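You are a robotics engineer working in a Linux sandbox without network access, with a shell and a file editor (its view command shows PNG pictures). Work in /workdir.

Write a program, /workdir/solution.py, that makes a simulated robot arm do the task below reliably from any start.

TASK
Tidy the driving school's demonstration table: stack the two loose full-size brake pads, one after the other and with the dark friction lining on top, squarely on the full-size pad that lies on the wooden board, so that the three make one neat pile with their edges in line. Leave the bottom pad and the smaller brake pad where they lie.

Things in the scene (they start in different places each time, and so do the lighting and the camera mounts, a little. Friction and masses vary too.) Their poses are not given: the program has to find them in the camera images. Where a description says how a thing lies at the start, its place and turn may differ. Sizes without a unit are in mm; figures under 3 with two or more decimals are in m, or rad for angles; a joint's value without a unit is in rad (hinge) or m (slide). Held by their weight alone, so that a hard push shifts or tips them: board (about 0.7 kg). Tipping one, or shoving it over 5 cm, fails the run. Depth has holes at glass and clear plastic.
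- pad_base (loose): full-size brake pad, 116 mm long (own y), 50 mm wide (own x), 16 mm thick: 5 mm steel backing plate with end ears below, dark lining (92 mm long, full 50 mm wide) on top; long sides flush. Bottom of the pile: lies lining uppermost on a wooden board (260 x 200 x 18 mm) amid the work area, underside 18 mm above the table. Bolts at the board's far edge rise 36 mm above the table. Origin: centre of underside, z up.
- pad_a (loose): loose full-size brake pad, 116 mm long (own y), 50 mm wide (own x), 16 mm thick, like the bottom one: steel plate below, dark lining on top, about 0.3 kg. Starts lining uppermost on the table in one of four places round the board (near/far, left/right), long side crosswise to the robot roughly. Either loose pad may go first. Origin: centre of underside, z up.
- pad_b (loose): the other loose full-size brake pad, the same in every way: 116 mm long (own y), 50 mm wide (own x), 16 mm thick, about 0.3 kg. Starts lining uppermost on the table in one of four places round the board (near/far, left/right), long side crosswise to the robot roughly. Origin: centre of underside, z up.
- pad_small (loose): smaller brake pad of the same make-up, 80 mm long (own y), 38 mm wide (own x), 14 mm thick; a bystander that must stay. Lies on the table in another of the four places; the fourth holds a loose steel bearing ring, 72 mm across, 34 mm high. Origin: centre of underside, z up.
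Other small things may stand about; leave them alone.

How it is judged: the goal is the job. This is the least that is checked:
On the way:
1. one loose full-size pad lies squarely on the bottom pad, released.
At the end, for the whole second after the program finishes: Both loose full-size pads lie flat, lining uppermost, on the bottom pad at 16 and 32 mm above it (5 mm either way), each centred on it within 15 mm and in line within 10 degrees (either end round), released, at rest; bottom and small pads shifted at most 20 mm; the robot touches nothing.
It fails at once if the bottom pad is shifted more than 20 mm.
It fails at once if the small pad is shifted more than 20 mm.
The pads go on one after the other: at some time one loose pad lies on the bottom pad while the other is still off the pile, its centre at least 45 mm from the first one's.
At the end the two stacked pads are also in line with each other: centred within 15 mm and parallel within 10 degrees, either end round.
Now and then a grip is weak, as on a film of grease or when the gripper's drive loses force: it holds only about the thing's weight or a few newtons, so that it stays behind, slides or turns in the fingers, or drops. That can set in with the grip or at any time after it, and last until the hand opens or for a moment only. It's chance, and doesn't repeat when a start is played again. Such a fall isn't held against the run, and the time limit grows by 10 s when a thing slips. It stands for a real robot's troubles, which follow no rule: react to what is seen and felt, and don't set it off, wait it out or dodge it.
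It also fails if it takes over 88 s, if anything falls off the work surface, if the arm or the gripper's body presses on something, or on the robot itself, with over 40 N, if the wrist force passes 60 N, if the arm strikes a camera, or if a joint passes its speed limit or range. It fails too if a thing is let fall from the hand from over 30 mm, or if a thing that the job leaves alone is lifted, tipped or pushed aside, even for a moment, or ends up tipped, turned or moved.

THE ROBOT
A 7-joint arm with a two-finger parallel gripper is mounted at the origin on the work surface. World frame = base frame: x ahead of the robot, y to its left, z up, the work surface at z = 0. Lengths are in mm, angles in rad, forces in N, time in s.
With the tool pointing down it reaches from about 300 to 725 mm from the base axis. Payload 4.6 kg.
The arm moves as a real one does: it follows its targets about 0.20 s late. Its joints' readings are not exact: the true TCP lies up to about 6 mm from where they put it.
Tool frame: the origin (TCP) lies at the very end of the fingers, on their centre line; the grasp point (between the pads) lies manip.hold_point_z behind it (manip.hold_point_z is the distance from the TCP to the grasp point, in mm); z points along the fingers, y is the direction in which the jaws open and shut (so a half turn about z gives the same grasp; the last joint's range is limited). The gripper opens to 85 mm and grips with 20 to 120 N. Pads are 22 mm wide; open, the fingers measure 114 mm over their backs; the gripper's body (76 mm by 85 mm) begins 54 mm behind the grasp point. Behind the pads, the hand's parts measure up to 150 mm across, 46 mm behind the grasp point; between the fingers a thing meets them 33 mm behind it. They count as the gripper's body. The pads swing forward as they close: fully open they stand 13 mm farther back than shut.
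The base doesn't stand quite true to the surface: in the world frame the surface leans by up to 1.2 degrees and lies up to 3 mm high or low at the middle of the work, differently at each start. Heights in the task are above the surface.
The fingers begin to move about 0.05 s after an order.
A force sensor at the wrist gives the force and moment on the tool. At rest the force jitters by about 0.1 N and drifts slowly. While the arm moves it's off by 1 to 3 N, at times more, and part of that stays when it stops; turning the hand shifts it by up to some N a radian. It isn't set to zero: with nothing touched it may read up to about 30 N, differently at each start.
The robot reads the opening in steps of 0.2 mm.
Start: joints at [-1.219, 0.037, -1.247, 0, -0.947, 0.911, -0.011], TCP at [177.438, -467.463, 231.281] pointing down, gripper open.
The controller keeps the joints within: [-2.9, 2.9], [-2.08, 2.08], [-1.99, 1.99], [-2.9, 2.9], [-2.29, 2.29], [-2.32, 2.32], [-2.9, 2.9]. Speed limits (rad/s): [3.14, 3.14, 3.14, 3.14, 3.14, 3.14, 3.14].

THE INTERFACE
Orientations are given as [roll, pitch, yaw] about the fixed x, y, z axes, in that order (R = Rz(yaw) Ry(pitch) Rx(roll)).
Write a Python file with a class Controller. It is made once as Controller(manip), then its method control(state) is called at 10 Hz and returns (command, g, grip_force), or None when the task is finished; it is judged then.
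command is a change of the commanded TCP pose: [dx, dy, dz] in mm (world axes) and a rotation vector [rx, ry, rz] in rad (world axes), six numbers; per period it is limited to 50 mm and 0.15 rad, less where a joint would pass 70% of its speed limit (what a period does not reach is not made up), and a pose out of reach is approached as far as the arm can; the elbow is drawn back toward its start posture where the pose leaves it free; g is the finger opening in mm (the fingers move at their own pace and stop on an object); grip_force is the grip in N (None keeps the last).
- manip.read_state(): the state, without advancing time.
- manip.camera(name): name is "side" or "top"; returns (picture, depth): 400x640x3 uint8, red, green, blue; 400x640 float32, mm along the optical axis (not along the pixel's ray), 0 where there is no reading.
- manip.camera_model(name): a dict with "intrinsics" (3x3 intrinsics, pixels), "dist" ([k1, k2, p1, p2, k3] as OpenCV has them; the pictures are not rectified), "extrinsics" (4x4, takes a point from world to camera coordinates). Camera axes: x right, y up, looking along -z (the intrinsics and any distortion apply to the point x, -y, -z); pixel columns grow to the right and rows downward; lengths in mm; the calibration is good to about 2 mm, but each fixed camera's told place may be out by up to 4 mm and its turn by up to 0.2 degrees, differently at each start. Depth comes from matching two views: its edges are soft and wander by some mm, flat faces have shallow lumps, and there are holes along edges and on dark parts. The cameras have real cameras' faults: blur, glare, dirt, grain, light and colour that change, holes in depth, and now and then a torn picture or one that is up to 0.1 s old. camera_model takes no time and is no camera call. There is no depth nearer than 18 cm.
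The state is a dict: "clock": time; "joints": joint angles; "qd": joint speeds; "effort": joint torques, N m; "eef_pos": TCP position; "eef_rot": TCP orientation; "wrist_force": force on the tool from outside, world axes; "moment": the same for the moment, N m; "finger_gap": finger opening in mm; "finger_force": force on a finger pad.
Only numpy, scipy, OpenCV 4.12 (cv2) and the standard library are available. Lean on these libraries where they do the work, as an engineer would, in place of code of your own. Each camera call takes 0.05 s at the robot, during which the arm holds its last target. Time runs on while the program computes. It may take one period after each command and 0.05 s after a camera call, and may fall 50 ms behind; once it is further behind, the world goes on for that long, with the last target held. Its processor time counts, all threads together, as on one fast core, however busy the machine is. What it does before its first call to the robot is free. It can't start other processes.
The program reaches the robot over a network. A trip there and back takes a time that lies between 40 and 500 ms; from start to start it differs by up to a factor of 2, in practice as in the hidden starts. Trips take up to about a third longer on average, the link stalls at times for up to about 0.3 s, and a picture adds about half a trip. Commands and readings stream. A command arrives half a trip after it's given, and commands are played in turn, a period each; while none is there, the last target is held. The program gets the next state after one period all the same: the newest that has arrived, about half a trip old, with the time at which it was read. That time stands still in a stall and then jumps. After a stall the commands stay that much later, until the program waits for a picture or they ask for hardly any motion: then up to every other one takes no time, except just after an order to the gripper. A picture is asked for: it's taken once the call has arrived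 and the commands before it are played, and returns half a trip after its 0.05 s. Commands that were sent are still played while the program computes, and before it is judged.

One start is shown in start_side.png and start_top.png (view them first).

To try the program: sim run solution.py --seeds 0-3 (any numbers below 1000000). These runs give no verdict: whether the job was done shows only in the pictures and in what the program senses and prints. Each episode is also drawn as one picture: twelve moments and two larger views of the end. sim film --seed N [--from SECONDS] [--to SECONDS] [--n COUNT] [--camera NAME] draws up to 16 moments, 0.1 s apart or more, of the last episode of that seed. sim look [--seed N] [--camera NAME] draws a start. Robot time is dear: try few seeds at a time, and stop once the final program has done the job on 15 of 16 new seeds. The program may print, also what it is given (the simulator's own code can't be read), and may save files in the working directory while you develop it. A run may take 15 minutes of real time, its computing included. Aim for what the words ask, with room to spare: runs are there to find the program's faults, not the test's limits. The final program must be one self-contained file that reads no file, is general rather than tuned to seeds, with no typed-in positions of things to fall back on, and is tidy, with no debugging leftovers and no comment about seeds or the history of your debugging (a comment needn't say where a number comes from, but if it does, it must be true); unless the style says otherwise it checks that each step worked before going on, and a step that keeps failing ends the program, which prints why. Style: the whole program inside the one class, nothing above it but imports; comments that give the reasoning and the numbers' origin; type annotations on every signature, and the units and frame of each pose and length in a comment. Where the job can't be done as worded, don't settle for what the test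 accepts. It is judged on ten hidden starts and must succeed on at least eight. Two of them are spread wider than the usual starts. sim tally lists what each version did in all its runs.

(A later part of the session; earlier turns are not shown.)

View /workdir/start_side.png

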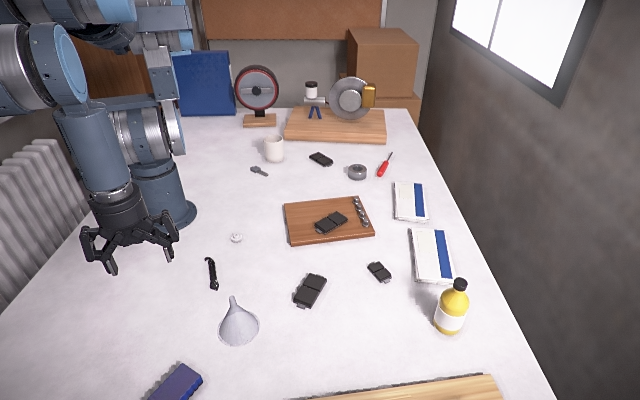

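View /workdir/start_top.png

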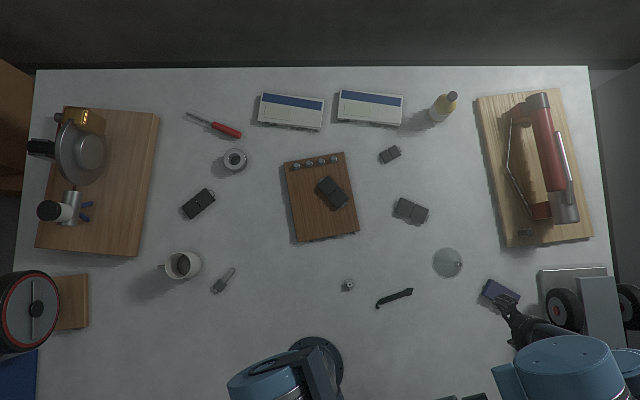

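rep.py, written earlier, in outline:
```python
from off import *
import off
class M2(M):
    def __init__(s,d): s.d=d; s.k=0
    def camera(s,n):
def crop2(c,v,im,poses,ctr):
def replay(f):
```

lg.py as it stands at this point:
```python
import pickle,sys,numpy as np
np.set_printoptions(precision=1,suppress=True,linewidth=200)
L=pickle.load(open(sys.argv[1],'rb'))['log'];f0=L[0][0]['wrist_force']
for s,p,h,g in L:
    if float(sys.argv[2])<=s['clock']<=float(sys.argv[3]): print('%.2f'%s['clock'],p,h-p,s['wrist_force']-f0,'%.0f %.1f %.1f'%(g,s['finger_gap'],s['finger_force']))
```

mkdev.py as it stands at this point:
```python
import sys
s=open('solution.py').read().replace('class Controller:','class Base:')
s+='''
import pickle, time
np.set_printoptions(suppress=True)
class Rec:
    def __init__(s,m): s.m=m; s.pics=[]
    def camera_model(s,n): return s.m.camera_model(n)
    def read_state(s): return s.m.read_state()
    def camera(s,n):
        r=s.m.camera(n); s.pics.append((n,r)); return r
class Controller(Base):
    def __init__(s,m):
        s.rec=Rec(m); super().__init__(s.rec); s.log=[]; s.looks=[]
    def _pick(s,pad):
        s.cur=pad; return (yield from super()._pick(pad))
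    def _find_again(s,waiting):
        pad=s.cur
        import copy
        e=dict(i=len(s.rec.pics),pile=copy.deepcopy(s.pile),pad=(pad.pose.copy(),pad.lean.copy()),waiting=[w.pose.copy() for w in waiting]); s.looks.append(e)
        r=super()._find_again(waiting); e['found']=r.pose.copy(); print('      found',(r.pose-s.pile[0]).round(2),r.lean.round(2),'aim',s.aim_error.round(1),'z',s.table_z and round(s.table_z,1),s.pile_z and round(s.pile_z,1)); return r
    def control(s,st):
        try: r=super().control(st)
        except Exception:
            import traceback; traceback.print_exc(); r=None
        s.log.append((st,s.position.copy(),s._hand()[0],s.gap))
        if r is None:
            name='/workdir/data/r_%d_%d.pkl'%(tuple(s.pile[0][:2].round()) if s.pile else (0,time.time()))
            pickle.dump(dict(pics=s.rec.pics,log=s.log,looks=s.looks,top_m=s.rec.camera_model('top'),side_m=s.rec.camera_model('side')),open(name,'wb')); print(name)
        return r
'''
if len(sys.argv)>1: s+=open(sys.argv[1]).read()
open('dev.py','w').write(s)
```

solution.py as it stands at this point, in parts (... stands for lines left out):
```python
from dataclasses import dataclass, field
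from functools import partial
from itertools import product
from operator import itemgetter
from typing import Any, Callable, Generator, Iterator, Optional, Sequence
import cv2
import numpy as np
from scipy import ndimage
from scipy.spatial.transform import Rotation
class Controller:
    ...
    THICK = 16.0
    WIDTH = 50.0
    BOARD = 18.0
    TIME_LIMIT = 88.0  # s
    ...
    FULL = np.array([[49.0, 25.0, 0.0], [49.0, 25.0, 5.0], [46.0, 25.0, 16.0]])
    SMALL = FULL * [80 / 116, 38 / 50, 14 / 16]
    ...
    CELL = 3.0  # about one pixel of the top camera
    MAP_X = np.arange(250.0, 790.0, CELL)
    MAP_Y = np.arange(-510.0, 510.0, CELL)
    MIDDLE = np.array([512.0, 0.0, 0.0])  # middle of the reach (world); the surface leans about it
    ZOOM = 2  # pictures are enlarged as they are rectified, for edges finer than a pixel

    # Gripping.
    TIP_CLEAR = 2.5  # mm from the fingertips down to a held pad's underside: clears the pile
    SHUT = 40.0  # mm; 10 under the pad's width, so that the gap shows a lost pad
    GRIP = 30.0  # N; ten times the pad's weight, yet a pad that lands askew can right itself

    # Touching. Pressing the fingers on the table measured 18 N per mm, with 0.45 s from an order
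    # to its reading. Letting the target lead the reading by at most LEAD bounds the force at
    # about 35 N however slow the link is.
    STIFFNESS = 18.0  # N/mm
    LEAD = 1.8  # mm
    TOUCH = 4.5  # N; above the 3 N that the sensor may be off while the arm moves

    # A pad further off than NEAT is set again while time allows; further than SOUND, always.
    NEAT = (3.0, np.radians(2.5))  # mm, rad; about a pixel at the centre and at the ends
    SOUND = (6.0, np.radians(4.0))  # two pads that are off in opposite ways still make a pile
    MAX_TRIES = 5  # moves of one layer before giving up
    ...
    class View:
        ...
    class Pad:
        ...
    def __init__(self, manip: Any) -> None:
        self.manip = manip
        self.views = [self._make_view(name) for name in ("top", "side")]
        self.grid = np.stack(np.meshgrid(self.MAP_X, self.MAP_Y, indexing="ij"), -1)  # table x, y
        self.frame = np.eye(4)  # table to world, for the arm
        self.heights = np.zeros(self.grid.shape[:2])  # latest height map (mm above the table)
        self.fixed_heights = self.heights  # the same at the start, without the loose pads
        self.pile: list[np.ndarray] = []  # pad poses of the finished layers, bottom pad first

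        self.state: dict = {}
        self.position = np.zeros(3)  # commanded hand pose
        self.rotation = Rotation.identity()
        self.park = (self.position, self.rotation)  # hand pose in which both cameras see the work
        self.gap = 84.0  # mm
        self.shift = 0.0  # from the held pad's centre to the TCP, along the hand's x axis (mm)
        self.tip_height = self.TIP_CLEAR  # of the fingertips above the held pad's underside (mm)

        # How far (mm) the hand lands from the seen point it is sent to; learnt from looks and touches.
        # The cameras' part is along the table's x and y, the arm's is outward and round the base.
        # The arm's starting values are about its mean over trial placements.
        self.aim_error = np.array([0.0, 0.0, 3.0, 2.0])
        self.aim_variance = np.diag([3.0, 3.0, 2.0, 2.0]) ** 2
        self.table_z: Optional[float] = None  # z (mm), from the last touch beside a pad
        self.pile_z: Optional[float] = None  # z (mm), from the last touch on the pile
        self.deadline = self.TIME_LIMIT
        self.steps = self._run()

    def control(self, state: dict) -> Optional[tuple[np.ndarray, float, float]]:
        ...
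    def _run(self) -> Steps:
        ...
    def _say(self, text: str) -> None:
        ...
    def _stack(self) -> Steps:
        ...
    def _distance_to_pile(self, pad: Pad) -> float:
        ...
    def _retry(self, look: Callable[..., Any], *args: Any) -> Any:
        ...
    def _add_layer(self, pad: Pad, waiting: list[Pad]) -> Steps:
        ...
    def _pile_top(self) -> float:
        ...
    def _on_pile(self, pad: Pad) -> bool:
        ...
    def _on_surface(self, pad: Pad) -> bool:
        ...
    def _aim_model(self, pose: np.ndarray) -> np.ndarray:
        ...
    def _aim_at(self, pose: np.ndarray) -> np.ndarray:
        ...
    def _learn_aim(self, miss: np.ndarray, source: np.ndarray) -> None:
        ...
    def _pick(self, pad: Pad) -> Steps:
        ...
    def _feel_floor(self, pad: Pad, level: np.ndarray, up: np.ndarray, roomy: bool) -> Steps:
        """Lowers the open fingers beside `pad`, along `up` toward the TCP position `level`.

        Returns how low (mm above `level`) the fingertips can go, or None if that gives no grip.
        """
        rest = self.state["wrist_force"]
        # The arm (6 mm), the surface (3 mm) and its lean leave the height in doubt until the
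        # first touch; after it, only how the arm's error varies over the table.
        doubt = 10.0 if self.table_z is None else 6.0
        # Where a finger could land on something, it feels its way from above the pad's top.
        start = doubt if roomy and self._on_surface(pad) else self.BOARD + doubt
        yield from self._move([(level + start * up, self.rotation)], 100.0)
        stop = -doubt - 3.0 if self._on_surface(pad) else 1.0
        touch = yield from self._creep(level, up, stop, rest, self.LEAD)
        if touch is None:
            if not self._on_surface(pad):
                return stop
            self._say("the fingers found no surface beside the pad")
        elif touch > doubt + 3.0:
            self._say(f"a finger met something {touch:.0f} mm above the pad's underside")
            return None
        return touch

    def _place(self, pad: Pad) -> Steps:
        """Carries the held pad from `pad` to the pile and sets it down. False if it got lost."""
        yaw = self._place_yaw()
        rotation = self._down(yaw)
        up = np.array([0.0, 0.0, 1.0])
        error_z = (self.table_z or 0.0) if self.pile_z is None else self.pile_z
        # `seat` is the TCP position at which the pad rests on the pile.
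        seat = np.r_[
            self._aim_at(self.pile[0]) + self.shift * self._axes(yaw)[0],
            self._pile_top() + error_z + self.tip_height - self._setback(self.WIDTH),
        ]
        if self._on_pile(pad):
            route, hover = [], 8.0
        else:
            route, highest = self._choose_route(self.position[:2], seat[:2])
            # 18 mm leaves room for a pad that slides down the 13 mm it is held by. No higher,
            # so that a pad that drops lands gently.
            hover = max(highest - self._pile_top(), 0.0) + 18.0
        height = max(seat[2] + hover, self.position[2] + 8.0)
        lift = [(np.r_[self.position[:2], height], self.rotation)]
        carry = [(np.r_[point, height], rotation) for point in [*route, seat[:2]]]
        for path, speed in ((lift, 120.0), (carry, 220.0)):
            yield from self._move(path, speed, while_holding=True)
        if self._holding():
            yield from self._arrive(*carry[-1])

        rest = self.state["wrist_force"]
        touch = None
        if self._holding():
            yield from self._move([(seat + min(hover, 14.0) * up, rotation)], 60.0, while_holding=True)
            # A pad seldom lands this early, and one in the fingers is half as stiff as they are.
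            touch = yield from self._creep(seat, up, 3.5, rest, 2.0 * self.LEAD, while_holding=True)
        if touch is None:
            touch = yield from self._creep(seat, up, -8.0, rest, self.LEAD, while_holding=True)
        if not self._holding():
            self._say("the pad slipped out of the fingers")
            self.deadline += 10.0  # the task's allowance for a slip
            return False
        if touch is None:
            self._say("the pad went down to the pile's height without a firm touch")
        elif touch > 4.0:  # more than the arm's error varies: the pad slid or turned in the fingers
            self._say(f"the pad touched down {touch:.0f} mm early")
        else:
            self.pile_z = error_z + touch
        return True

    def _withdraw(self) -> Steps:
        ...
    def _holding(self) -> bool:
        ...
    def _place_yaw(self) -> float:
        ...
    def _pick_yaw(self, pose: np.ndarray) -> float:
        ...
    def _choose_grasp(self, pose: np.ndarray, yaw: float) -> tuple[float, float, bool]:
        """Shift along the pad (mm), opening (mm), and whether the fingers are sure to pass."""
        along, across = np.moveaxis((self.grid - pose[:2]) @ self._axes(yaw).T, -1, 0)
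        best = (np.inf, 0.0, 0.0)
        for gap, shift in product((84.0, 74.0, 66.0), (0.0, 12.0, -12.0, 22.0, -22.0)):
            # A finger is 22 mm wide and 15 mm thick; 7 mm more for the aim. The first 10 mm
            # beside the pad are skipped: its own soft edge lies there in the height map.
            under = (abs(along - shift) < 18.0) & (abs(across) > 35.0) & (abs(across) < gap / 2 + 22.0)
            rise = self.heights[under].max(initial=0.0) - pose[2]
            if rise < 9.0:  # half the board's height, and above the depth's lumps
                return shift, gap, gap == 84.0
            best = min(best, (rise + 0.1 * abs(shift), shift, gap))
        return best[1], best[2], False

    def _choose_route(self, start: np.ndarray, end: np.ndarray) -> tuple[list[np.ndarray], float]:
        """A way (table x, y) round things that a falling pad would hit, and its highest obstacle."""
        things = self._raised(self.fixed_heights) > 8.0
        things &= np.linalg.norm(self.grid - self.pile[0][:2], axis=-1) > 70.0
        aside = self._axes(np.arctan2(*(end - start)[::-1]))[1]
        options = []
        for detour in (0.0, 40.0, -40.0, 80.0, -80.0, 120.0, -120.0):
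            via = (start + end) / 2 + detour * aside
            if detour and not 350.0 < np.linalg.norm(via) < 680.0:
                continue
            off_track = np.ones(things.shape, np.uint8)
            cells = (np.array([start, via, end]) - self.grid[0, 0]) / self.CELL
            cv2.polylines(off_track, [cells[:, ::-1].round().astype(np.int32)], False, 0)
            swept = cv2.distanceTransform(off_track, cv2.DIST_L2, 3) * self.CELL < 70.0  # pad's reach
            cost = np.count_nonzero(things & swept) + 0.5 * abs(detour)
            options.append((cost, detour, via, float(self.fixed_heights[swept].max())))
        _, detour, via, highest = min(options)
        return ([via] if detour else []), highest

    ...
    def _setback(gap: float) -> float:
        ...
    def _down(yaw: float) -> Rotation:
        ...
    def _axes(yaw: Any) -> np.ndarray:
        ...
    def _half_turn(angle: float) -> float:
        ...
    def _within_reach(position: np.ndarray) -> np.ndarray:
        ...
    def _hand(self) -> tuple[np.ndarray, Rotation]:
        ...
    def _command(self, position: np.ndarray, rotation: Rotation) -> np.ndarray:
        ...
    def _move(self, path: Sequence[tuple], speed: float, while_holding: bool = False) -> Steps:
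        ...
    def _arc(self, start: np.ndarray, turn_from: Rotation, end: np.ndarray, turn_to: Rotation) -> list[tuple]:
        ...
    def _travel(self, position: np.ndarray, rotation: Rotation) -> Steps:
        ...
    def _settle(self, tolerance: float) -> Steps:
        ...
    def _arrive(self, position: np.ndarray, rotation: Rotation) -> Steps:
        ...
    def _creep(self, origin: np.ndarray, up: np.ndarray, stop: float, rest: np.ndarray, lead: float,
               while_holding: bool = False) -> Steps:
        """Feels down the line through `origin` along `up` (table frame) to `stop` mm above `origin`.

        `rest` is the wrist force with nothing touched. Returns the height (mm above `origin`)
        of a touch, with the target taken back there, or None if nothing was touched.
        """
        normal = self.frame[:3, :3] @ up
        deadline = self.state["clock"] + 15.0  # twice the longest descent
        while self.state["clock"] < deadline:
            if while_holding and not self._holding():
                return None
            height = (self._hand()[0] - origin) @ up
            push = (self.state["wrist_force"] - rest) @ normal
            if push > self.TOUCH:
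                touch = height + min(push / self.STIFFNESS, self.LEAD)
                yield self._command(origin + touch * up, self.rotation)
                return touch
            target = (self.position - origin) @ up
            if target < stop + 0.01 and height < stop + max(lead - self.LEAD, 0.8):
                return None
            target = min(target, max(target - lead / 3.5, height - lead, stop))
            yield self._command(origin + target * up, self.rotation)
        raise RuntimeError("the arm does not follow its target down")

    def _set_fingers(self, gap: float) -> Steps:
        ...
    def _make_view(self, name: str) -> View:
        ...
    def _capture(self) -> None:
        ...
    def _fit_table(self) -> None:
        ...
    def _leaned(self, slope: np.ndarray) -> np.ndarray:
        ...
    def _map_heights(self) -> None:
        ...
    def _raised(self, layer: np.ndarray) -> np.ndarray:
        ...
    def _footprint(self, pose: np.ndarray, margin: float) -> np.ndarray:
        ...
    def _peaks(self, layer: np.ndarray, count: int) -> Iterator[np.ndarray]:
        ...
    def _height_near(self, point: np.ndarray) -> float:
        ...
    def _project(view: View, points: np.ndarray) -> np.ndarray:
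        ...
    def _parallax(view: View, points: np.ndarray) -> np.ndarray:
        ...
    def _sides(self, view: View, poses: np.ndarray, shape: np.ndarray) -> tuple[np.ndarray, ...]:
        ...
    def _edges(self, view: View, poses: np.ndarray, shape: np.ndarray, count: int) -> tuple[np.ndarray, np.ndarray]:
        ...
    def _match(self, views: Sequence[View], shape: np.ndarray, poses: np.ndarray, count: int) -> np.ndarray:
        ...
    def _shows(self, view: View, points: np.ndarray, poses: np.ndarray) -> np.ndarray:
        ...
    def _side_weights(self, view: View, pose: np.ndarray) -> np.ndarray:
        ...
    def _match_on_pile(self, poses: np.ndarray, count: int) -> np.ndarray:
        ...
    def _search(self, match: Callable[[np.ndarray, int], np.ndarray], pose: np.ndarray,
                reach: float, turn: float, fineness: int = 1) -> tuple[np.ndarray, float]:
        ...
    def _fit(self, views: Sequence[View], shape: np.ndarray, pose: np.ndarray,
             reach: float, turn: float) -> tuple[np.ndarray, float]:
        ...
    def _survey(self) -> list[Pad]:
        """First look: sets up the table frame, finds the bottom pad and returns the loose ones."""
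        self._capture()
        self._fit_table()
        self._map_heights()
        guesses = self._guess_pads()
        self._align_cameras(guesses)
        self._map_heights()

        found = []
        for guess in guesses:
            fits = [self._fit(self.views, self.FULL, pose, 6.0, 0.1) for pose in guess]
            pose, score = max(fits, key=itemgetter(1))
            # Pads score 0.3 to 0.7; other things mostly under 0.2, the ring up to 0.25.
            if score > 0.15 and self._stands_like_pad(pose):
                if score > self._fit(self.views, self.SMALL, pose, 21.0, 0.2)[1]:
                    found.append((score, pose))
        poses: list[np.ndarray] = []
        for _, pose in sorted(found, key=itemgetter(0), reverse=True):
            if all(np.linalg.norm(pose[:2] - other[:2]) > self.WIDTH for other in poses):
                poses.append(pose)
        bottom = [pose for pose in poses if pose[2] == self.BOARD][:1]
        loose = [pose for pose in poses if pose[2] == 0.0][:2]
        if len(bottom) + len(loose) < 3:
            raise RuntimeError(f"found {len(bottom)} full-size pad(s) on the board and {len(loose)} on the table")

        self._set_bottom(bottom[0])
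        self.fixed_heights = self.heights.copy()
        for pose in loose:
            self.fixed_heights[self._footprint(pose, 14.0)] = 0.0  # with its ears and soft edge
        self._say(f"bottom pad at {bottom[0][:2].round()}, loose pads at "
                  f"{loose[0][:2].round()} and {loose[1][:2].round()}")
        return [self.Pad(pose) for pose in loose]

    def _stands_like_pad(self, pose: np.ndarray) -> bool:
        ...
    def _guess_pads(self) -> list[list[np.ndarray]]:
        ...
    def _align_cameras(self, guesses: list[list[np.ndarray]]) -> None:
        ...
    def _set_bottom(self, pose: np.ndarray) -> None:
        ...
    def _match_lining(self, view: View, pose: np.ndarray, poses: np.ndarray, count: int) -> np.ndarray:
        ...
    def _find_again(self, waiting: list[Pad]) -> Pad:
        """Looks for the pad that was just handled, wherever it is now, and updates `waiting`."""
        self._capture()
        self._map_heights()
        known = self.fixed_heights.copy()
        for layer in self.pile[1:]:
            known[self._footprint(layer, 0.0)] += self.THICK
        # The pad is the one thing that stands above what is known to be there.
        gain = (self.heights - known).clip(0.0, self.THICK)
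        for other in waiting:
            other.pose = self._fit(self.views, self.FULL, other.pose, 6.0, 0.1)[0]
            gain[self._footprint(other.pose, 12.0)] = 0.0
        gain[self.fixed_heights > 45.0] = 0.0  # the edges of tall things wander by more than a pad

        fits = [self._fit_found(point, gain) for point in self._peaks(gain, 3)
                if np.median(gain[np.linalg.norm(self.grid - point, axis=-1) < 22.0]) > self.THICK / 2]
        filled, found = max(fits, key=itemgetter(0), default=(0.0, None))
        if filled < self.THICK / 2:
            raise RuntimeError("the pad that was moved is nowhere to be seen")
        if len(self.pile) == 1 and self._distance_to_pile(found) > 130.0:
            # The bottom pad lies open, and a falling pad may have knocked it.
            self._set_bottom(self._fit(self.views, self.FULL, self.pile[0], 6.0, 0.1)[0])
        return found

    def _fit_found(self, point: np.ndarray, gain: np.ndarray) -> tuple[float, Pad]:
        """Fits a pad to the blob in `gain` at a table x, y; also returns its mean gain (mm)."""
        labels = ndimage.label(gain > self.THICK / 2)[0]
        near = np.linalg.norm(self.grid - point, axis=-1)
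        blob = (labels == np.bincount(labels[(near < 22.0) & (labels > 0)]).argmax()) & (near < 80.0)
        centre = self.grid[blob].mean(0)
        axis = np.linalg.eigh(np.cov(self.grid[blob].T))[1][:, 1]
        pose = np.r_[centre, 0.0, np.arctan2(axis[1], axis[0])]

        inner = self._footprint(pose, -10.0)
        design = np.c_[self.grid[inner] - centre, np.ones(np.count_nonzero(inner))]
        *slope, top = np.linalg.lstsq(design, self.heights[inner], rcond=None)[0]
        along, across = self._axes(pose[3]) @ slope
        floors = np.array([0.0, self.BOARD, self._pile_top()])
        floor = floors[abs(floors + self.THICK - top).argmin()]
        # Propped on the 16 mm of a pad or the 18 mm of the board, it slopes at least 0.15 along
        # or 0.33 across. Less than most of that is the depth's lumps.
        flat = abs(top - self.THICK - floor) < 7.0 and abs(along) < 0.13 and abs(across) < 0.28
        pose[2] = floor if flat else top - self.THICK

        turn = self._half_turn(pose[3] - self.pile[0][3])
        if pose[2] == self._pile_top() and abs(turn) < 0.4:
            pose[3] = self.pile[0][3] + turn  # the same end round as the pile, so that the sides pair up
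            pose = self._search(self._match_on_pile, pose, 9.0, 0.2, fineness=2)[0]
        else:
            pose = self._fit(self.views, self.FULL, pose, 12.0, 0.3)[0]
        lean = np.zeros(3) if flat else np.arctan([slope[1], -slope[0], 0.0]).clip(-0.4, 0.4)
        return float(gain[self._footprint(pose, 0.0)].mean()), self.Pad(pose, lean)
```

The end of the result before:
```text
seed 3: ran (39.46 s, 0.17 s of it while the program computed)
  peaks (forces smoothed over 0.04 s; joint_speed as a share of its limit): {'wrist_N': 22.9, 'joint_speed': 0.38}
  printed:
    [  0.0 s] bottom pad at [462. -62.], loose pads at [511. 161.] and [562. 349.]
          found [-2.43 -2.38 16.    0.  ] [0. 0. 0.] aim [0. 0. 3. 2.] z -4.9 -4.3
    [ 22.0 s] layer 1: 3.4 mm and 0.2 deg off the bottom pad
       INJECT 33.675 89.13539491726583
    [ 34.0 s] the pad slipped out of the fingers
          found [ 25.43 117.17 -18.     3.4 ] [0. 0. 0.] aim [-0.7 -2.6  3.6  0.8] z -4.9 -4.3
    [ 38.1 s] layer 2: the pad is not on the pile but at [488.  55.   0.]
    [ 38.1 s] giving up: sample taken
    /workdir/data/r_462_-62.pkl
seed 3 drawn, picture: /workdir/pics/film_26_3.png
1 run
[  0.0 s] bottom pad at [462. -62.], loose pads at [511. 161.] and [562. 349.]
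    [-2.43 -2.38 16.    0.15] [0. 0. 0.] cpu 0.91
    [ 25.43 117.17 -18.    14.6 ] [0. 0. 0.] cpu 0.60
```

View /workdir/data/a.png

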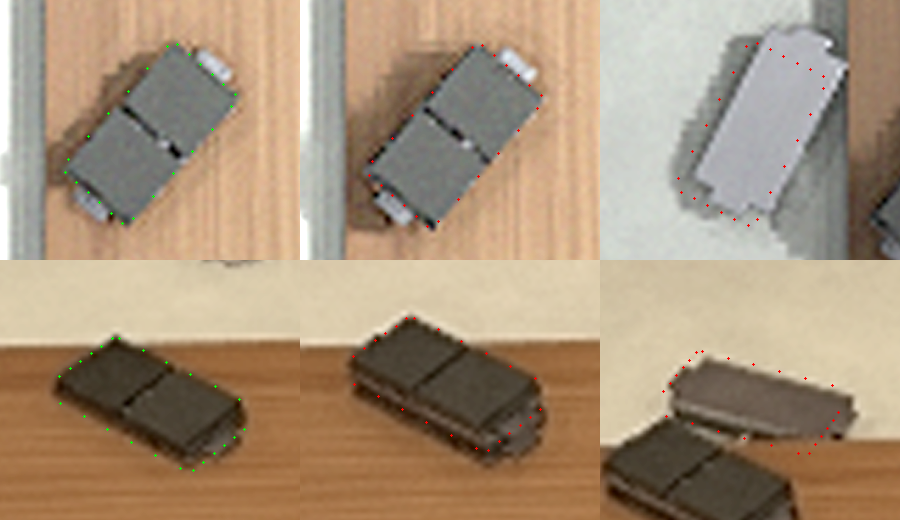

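```bash
cd /workdir; cp data/r_462_-62.pkl old/flip.pkl; python3 - <<'E'
s=open('solution.py').read()
def rep(a,b,n=1):
    global s
    assert s.count(a)==n,a
    s=s.replace(a,b)
rep('''        carry = [(np.r_[point, height], rotation) for point in [*route, seat[:2]]]
''','''        # The pad travels as it lay, which is roughly end first, and is turned only over the pile.
        # Falling on the board's edge end first it stays propped there; side first it rolls over.
        as_it_lay = self._down(self._pick_yaw(pad.pose))
        carry = [(np.r_[point, height], as_it_lay) for point in [*route, seat[:2]]]
        carry.append((carry[-1][0], rotation))
''')
rep('''            # 18 mm leaves room''','''            # 16 mm leaves room''')
rep("0.0) + 18.0","0.0) + 16.0")
rep('''                touch = height + min(push / self.STIFFNESS, self.LEAD)
                yield self._command(origin + touch * up, self.rotation)
                return touch
''','''                yield self._command(origin + height * up, self.rotation)
                return height
''')
rep('''    STIFFNESS = 18.0  # N/mm
''','')
rep('''            self._say(f"a finger met something {touch:.0f} mm above the pad's underside")
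            return None
        return touch

''','''            self._say(f"a finger met something {touch:.0f} mm above the pad's underside")
            if self._on_surface(pad):
                yield from self._drag_clear(pad, doubt)
            return None
        return touch

    def _drag_clear(self, pad: Pad, doubt: float) -> Steps:
        """Draws a pad that lies hard by something away from it, with the fingertips on its lining.

        `doubt` is how far (mm) the height may be out.
        """
        rotation, up = self.rotation, np.array([0.0, 0.0, 1.0])
        sideways = self._axes(pad.pose[3])[1]
        rises = [np.percentile(self.heights[self._footprint(pad.pose + np.r_[62.0 * way, 0.0, 0.0], 3.0)], 98)
                 for way in (sideways, -sideways)]
        if (min(rises) - pad.pose[2] > self.CLUTTER) or (max(rises) - pad.pose[2] < self.CLUTTER):
            return  # no free side, or nothing seen to draw it from
        away = np.r_[sideways if rises[0] < rises[1] else -sideways, 0.0]
        self._say("drawing the pad clear")
        # With 6 mm between them the tips span 36 mm: all on the lining.
        top = np.r_[self._aim_at(pad.pose), pad.pose[2] + self.THICK + (self.table_z or 0.0)] + 3.0 * away
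        yield from self._move([(self.position + 30.0 * up, rotation)], 100.0)
        yield from self._settle(3.0)
        yield from self._set_fingers(6.0)
        yield from self._move([(top + (doubt + 2.0) * up, rotation)], 60.0)
        yield from self._settle(1.0)
        touch = yield from self._creep(top, up, -doubt, self.state["wrist_force"], self.LEAD)
        if touch is not None:
            pressed = top + (touch - 0.8) * up  # about 14 N, well over the pad's weight
            yield from self._move([(pressed, rotation), (pressed + 32.0 * away, rotation)], 30.0)

''')
rep('''    GRIP = 30.0''','''    CLUTTER = 9.0  # mm; a rise that stops a finger: half the board's height, above the depth's lumps
    GRIP = 30.0''')
rep("            if rise < 9.0:  # half the board's height, and above the depth's lumps\n","            if rise < self.CLUTTER:\n")
rep("self._raised(self.fixed_heights) > 8.0","self._raised(self.fixed_heights) > self.CLUTTER")
rep('''        flat = abs(top - self.THICK - floor) < 7.0 and abs(along) < 0.13 and abs(across) < 0.28
''','''        level = abs(along) < 0.13 and abs(across) < 0.28
        # With its middle well over the pile it cannot lie any other way than level.
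        carried = floor == self._pile_top() and np.linalg.norm(centre - self.pile[0][:2]) < 15.0
        flat = carried or (level and abs(top - self.THICK - floor) < 7.0)
''')
rep('''        if len(self.pile) == 1 and self._distance''','''        if not self._on_pile(found) and np.all(self._brightness(found.pose) > self.lining + 0.3):
            # The steel back was seen about 0.6 brighter than the lining in both cameras.
            raise RuntimeError("the pad seems to have fallen lining down, and this program cannot turn it over")
        if len(self.pile) == 1 and self._distance''')
rep('''    def _fit_found(''','''    def _brightness(self, pose: np.ndarray) -> np.ndarray:
        """Per camera, the log brightness of the top of a pad at a pad pose."""
        cells = self.grid[self._footprint(pose, -10.0)]
        top = np.c_[cells, np.full(len(cells), pose[2] + self.THICK)][None]
        return np.array([np.median(cv2.remap(view.shade, self._project(view, top), None, cv2.INTER_LINEAR))
                         for view in self.views])

    def _fit_found(''')
rep('''        self.fixed_heights = self.heights.copy()
''','''        self.lining = np.median([self._brightness(pose) for pose in bottom + loose], axis=0)
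        self.fixed_heights = self.heights.copy()
''')
rep('''        self.pile: list''','''        self.lining = np.zeros(2)  # per camera, the log brightness of a pad's lining
        self.pile: list''')
open('solution.py','w').write(s)
E
cat > br.py <<'E'
from rep import *
import glob
for f in sorted(glob.glob('old/*.pkl*')):
    d=pickle.load(open(f,'rb')); m=M2(d); c=C(m); c.state={'clock':0}; c._say=lambda t:0; L=c._survey()
    print(f,np.array([c._brightness(p)-c.lining for p in [c.pile[0]]+[l.pose for l in L]]).ravel())
    for e in d['looks']:
        m.k=e['i']; c._capture(); c._map_heights(); p=e['found']; inn=c._footprint(p,-10)
        s=np.linalg.lstsq(np.c_[c.grid[inn]-p[:2],np.ones(inn.sum())],c.heights[inn],rcond=None)[0]
        print('      ',p[2],c._brightness(p)-c.lining,'slope',c._axes(p[3])@s[:2],'top %.1f'%(s[2]-p[2]-16))
E
python3 br.py
```

```text
old/flip.pkl [ 0.    0.    0.02 -0.01 -0.14  0.02]
       34.0 [0.01 0.14] slope [0.03 0.07] top 0.3
       0.0 [0.7  0.41] slope [-0.03  0.08] top -1.8
old/r_400_127.pkl [-0.5  -0.54  0.    0.03  0.06  0.  ]
       18.0 [-0.32 -0.4 ] slope [-0.04 -0.02] top -2.4
       34.0 [-0.52 -0.63] slope [ 0.01 -0.01] top -0.2
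       50.0 [-0.51 -0.6 ] slope [-0.    0.11] top 0.2
old/r_400_127.pkl.~1~ [-0.53 -0.53  0.03  0.03  0.    0.  ]
       34.0 [-0.46 -0.53] slope [0.02 0.04] top 0.0
       34.0 [-0.51 -0.61] slope [-0.02  0.05] top 0.0
       50.0 [-0.53 -0.64] slope [0.04 0.03] top 0.1
       50.0 [-0.5  -0.58] slope [0.01 0.08] top 0.5
old/r_417_-101.pkl [ 0.02 -0.2  -0.06  0.    0.    0.11]
       34.0 [ 0.02 -0.06] slope [ 0.09 -0.01] top -0.0
       34.0 [-0.01 -0.08] slope [0.08 0.02] top 0.3
       50.0 [-0.02 -0.06] slope [ 0.03 -0.08] top -0.9
       50.0 [ 0.01 -0.15] slope [0.02 0.03] top -0.2
old/r_443_-47.pkl [ 0.   -0.06 -0.05  0.    0.19  0.3 ]
       34.0 [ 0.   -0.03] slope [-0.01  0.04] top -0.7
       34.0 [ 0.   -0.02] slope [ 0.02 -0.03] top -0.6
       50.0 [ 0.   -0.01] slope [-0.01  0.  ] top -1.2
       50.0 [0.01 0.  ] slope [ 0.03 -0.15] top -1.1
       50.0 [0. 0.] slope [ 0.02 -0.05] top -0.6
old/r_462_-62.pkl [ 0.   -0.02  0.01  0.   -0.14  0.02]
       34.0 [0.01 0.04] slope [0.03 0.08] top -0.1
       34.0 [0.01 0.02] slope [0.05 0.03] top 0.6
       50.0 [0.   0.05] slope [ 0.02 -0.02] top -0.6
old/r_476_-23.pkl [ 0.26 -0.06 -0.16  0.    0.    0.29]
       34.0 [ 0.19 -0.04] slope [ 0.04 -0.01] top -0.3
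       34.0 [ 0.22 -0.01] slope [ 0.07 -0.  ] top -0.9
       34.0 [0.24 0.  ] slope [ 0.06 -0.01] top -0.0
       34.0 [ 0.24 -0.05] slope [0.07 0.01] top 0.5
       50.0 [ 0.21 -0.04] slope [ 0.05 -0.04] top -0.2
old/r_520_13.pkl [-0.13 -0.07  0.    0.03  0.06  0.  ]
       0.0 [-0.02 -0.04] slope [0.   0.07] top -2.3
       0.0 [-0.03  0.02] slope [0.01 0.07] top -2.0
       0.0 [-0.02  0.03] slope [-0.01  0.11] top -2.3
       0.0 [-0.03  0.04] slope [-0.03  0.11] top -2.7
       0.0 [-0.03  0.02] slope [0.01 0.07] top -2.6
old/r_520_13.pkl.~1~ [-0.14 -0.07  0.08  0.    0.    0.03]
       34.0 [-0.07 -0.02] slope [-0.01 -0.01] top -0.0
       34.0 [-0.07 -0.06] slope [-0.01 -0.04] top -0.6
       50.0 [-0.09 -0.07] slope [0.05 0.08] top -1.3
       50.0 [-0.09  0.1 ] slope [0.01 0.07] top -0.8
old/r_528_107.pkl [ 0.   -0.07 -0.05  0.    0.22  0.01]
       34.0 [ 0.01 -0.05] slope [-0.   -0.02] top 0.4
       50.0 [ 0.07 -0.07] slope [ 0.01 -0.04] top -0.4
       50.0 [ 0.06 -0.1 ] slope [-0.02 -0.09] top -1.4
old/r_591_3.pkl [-0.19 -0.23  0.    0.    0.23  0.08]
       0.0 [0.22 0.07] slope [ 0.03 -0.06] top -0.1
       34.0 [-0.2  -0.23] slope [ 0.04 -0.08] top -2.7
       50.0 [-0.21 -0.25] slope [ 0.04 -0.02] top -1.8
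       50.0 [-0.21 -0.22] slope [0.02 0.03] top -2.9
old/r_591_3.pkl.~1~ [-0.19 -0.23  0.    0.    0.23  0.1 ]
       34.0 [-0.21 -0.24] slope [ 0.06 -0.  ] top -1.7
       34.0 [-0.2  -0.19] slope [ 0.   -0.04] top -2.4
       50.0 [-0.21 -0.2 ] slope [0.03 0.01] top -2.0
```

```bash
cd /workdir; python3 - <<'E'
s=open('solution.py').read()
def rep(a,b,n=1):
    global s
    assert s.count(a)==n,a
    s=s.replace(a,b)
rep('''        if not self._on_pile(found) and np.all(self._brightness(found.pose) > self.lining + 0.3):
            # The steel back was seen about 0.6 brighter than the lining in both cameras.
''','''        # A steel back measured 0.7 and 0.4 brighter in the two cameras; linings at most 0.3.
        if np.all(self._brightness(found.pose) > self.lining + 0.35):
''')
rep('''        self.lining = np.median([self._brightness(pose) for pose in bottom + loose], axis=0)
''','''        linings = [self._brightness(pose) for pose in bottom + loose]
        self.lining = np.maximum(np.median(linings, axis=0), linings[0])  # glare may lie on the pile
''')
open('solution.py','w').write(s)
s=open('mkdev.py').read()
s=s.replace("        if r is None:\n","        if r is None or (st['clock']>86 and len(s.log)%10==0):\n");open('mkdev.py','w').write(s)
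s=open('inj.txt').read()
s=s.replace("((520,13),(1,110))","((520,13),(9,110))").replace("((417,-101),(1,75))","((417,-101),(2,40))").replace("((476,-23),(1,50))","((476,-23),(1,35))")
s=s.replace("    n=0; done=0\n","""    n=0; done=0
    def _place(s,pad):
        if PLAN(s.pile[0])[0]==9 and not s.done:
            s.done=1; r=s._down(s.pile[0][3]+.05); p=np.r_[s._aim_at(np.array([491.,-107])),0]
            yield from s._move([(s.position+[0,0,40],s.rotation),(p+[0,0,42],r),(p+[0,0,20],r)],100); yield from s._settle(1)
            return False
        return (yield from super()._place(pad))
""")
open('inj.txt','w').write(s)
E
rm data/r_*; python3 mkdev.py inj.txt; sim run dev.py --seeds 2-3; sim run dev.py --seeds 6; sim run dev.py --seeds 0
```

```text
seed 2: ran (78.32 s, 0.39 s of it while the program computed)
  peaks (forces smoothed over 0.04 s; joint_speed as a share of its limit): {'wrist_N': 28.54, 'joint_speed': 0.43}
  printed:
    [  0.0 s] bottom pad at [520.  13.], loose pads at [ 432. -150.] and [604. 274.]
          found [ -22.74 -118.54  -18.      3.22] [0. 0. 0.] aim [0. 0. 3. 2.] z -2.7 None
    [ 18.3 s] layer 1: the pad is not on the pile but at [ 497. -105.    0.]
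    [ 24.6 s] a finger met something 17 mm above the pad's underside
    [ 24.6 s] drawing the pad clear
          found [ -37.49 -147.27  -18.      3.18] [0. 0. 0.] aim [0. 0. 3. 2.] z -2.7 None
    [ 35.9 s] layer 1: the pad is not on the pile but at [ 482. -134.    0.]
          found [ 1.95 -0.33 16.    0.  ] [0. 0. 0.] aim [0. 0. 3. 2.] z -3.5 -3.6
    [ 55.0 s] layer 1: 2.0 mm and 0.0 deg off the bottom pad
          found [ 4.54 -2.25 32.   -0.02] [0. 0. 0.] aim [0.6 1.  2.9 1.5] z -4.9 -3.3
    [ 76.9 s] layer 2: 5.1 mm and 1.0 deg off the bottom pad
    [ 76.9 s] done: three pads in one pile
    /workdir/data/r_520_13.pkl
seed 3: ran (86.68 s, 0.43 s of it while the program computed)
  peaks (forces smoothed over 0.04 s; joint_speed as a share of its limit): {'wrist_N': 26.51, 'joint_speed': 0.37}
  printed:
    [  0.0 s] bottom pad at [462. -62.], loose pads at [511. 161.] and [562. 349.]
          found [-2.73 -2.39 16.    0.01] [0. 0. 0.] aim [0. 0. 3. 2.] z -5.3 -5.2
    [ 22.5 s] layer 1: 3.6 mm and 0.4 deg off the bottom pad
          found [ 0.95  0.12 16.   -0.01] [0. 0. 0.] aim [-0.8 -2.7  3.6  0.8] z -5.3 -4.9
    [ 34.2 s] layer 1: 1.0 mm and 0.7 deg off the bottom pad
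       INJECT 45.8583 90.2010048396958
    [ 46.2 s] the pad slipped out of the fingers
          found [ 42.15 103.1  -18.    -2.3 ] [0. 0. 0.] aim [-0.7 -2.4  3.6  1. ] z -5.4 -4.9
    [ 50.1 s] layer 2: the pad is not on the pile but at [504.  41.   0.]
    [ 56.1 s] a finger met something 17 mm above the pad's underside
    [ 56.1 s] drawing the pad clear
          found [ 39.49 131.54 -18.    -2.26] [0. 0. 0.] aim [-0.7 -2.4  3.6  1. ] z -5.4 -4.9
    [ 66.9 s] layer 2: the pad is not on the pile but at [502.  70.   0.]
          found [ 0.57 -2.78 32.    0.01] [0. 0. 0.] aim [-0.7 -2.4  3.6  1. ] z -5.6 -5.4
    [ 85.3 s] layer 2: 2.8 mm and 0.3 deg off the bottom pad
    [ 85.3 s] done: three pads in one pile
    /workdir/data/r_462_-62.pkl
seed 2 drawn, picture: /workdir/pics/film_28_2.png
seed 3 drawn, picture: /workdir/pics/film_28_3.png
2 run
seed 6: ran (63.99 s, 0.53 s of it while the program computed)
  peaks (forces smoothed over 0.04 s; joint_speed as a share of its limit): {'wrist_N': 21.12, 'joint_speed': 0.29}
  printed:
    [  0.0 s] bottom pad at [ 417. -101.], loose pads at [394. 315.] and [556. 331.]
          found [-1.79 -3.61 16.    0.02] [0. 0. 0.] aim [0. 0. 3. 2.] z 0.2 0.0
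    [ 22.2 s] layer 1: 4.0 mm and 1.3 deg off the bottom pad
          found [ 1.33  0.54 16.   -0.01] [0. 0. 0.] aim [-3.4 -1.1  4.6  1.2] z 0.2 0.5
    [ 33.9 s] layer 1: 1.4 mm and 0.8 deg off the bottom pad
       INJECT 46.4667 75.51195231667513
    [ 47.1 s] the pad slipped out of the fingers
          found [ 2.84  4.57 32.   -0.02] [0. 0. 0.] aim [-2.8 -0.9  4.9  1.4] z -0.8 0.5
    [ 51.0 s] layer 2: 5.4 mm and 1.1 deg off the bottom pad
          found [-0.61 -2.07 32.    0.01] [0. 0. 0.] aim [-2.8 -0.9  4.9  1.4] z -0.8 0.9
    [ 62.6 s] layer 2: 2.2 mm and 0.6 deg off the bottom pad
    [ 62.6 s] done: three pads in one pile
    /workdir/data/r_417_-101.pkl
seed 6 drawn, picture: /workdir/pics/film_29_6.png
1 run
seed 0: ran (69.23 s, 0.45 s of it while the program computed)
  peaks (forces smoothed over 0.04 s; joint_speed as a share of its limit): {'wrist_N': 20.6, 'joint_speed': 0.38}
  printed:
    [  0.0 s] bottom pad at [476. -23.], loose pads at [655. 218.] and [ 564. -303.]
       INJECT 13.875 66.4157828996064
    [ 14.2 s] the pad slipped out of the fingers
          found [  2.87 -15.84  16.     1.22] [0. 0. 0.] aim [0. 0. 3. 2.] z -0.3 None
    [ 18.9 s] layer 1: 16.1 mm and 69.9 deg off the bottom pad
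          found [ 2.74 -0.81 16.    0.15] [0. 0. 0.] aim [0. 0. 3. 2.] z -0.3 0.6
    [ 33.5 s] layer 1: 2.9 mm and 8.5 deg off the bottom pad
          found [ 0.42 -1.12 16.   -0.  ] [0. 0. 0.] aim [0. 0. 3. 2.] z -0.3 1.1
    [ 46.3 s] layer 1: 1.2 mm and 0.1 deg off the bottom pad
          found [-0.12  0.43 32.   -0.02] [0. 0. 0.] aim [-0.  -0.7  3.   1.7] z -1.6 -0.1
    [ 67.9 s] layer 2: 0.4 mm and 0.9 deg off the bottom pad
    [ 67.9 s] done: three pads in one pile
    /workdir/data/r_476_-23.pkl
seed 0 drawn, picture: /workdir/pics/film_30_0.png
1 run
```

```bash
cd /workdir; python3 rep.py data/r_520_13.pkl data/r_462_-62.pkl data/r_476_-23.pkl >/dev/null; python3 lg.py data/r_520_13.pkl 24.4 33 | awk 'NR%3==0'
```

View /workdir/data/a.png

```text
24.68 [ 493.6 -106.6   14.9] [ 0.1  0.  -7.6] [-5.5  1.4 17.5] 66 66.0 8.6
24.95 [ 493.6 -106.6   34.9] [  0.2   0.  -27.6] [-4.8  0.2 11.8] 66 66.0 5.8
25.29 [ 493.6 -106.6   37.4] [  0.1   0.4 -15.8] [-0.   0.5 -0.5] 66 66.0 0.0
25.59 [ 493.6 -106.6   37.4] [ 0.2  0.3 -2.5] [-0.2  0.3  0.3] 6 66.0 0.0
25.88 [ 493.6 -106.6   37.4] [ 0.   0.2 -0.2] [ 0.3  0.2 -0.3] 6 57.9 0.0
26.18 [ 493.6 -106.6   37.4] [ 0.   0.1 -0. ] [-0.   0.2 -0.1] 6 12.7 0.0
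26.37 [ 492.8 -107.9   29. ] [0.8 1.4 8.4] [ 0.   0.1 -0.3] 6 6.0 0.0
26.79 [ 492.1 -109.2   21.3] [ 1.3  2.2 15. ] [-0.1 -0.   0.7] 6 6.0 0.0
27.09 [ 492.1 -109.2   21.3] [0.3 0.7 4.6] [-0.1  0.3 -0.4] 6 6.0 0.0
27.38 [ 492.1 -109.2   20.3] [-0.   0.   1.4] [-0.3  0.2 -0.1] 6 6.0 0.0
27.68 [ 492.1 -109.2   19.4] [-0.  -0.1  1.8] [ 0.1 -0.   0.3] 6 6.0 0.0
27.97 [ 492.1 -109.2   18.2] [-0.  -0.1  1.8] [0.1 0.4 0.3] 6 6.0 0.0
28.27 [ 492.1 -109.2   17.3] [-0.  -0.1  1.8] [-0.1  0.4  0.1] 6 6.0 0.0
28.58 [ 492.1 -109.2   16.2] [-0.  -0.1  1.8] [0.2 0.1 0.1] 6 6.0 0.0
28.89 [ 492.1 -109.2   15.2] [-0.  -0.1  1.8] [0.2 0.3 0.1] 6 6.0 0.0
29.18 [ 492.1 -109.2   14.2] [-0.1 -0.2  1.8] [0.  0.2 0.3] 6 6.0 0.0
29.48 [ 492.1 -109.2   13.2] [-0.  -0.2  1.8] [-0.   0.   0.3] 6 6.0 0.0
29.79 [ 492.1 -109.2   12.2] [-0.1 -0.2  1.8] [-0.1  0.2  0.1] 6 6.0 0.0
30.06 [ 492.1 -109.2   11.3] [-0.1 -0.2  1.8] [-0.2  0.2 -0. ] 6 6.0 0.0
30.38 [ 491.9 -109.7   12.3] [0.4 0.3 0.1] [-3.2  0.4 12.8] 6 6.0 6.4
30.63 [ 488.9 -115.    11.7] [3.8 5.6 0.7] [-5.5  1.  22. ] 6 6.0 11.0
30.99 [ 484.5 -122.9   11.7] [ 8.1 13.3  0.7] [ 0.1  2.8 11.7] 6 6.0 5.9
31.29 [ 480.  -130.7   11.7] [11.4 17.5  0.7] [ 1.2  3.1 14.2] 6 6.0 7.0
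31.56 [ 476.8 -136.5   11.7] [11.3 16.6  0.7] [ 1.5  3.2 14.7] 6 6.0 7.4
31.89 [ 476.5 -137.1   41.7] [  6.8   8.5 -29.2] [ 1.9  3.6 15.2] 6 6.0 7.7
32.19 [ 476.5 -137.1  151.7] [   3.3    2.2 -139.2] [ 2.1  3.7 15.5] 6 6.0 7.8
32.48 [ 462.9 -173.1  233.2] [  13.4   36.9 -203.2] [ 0.1  0.3 -1. ] 6 6.0 0.0
32.79 [ 411.5 -272.8  240.4] [  66.8  135.4 -112.7] [ 1.  -0.   0.1] 6 6.0 0.0
```

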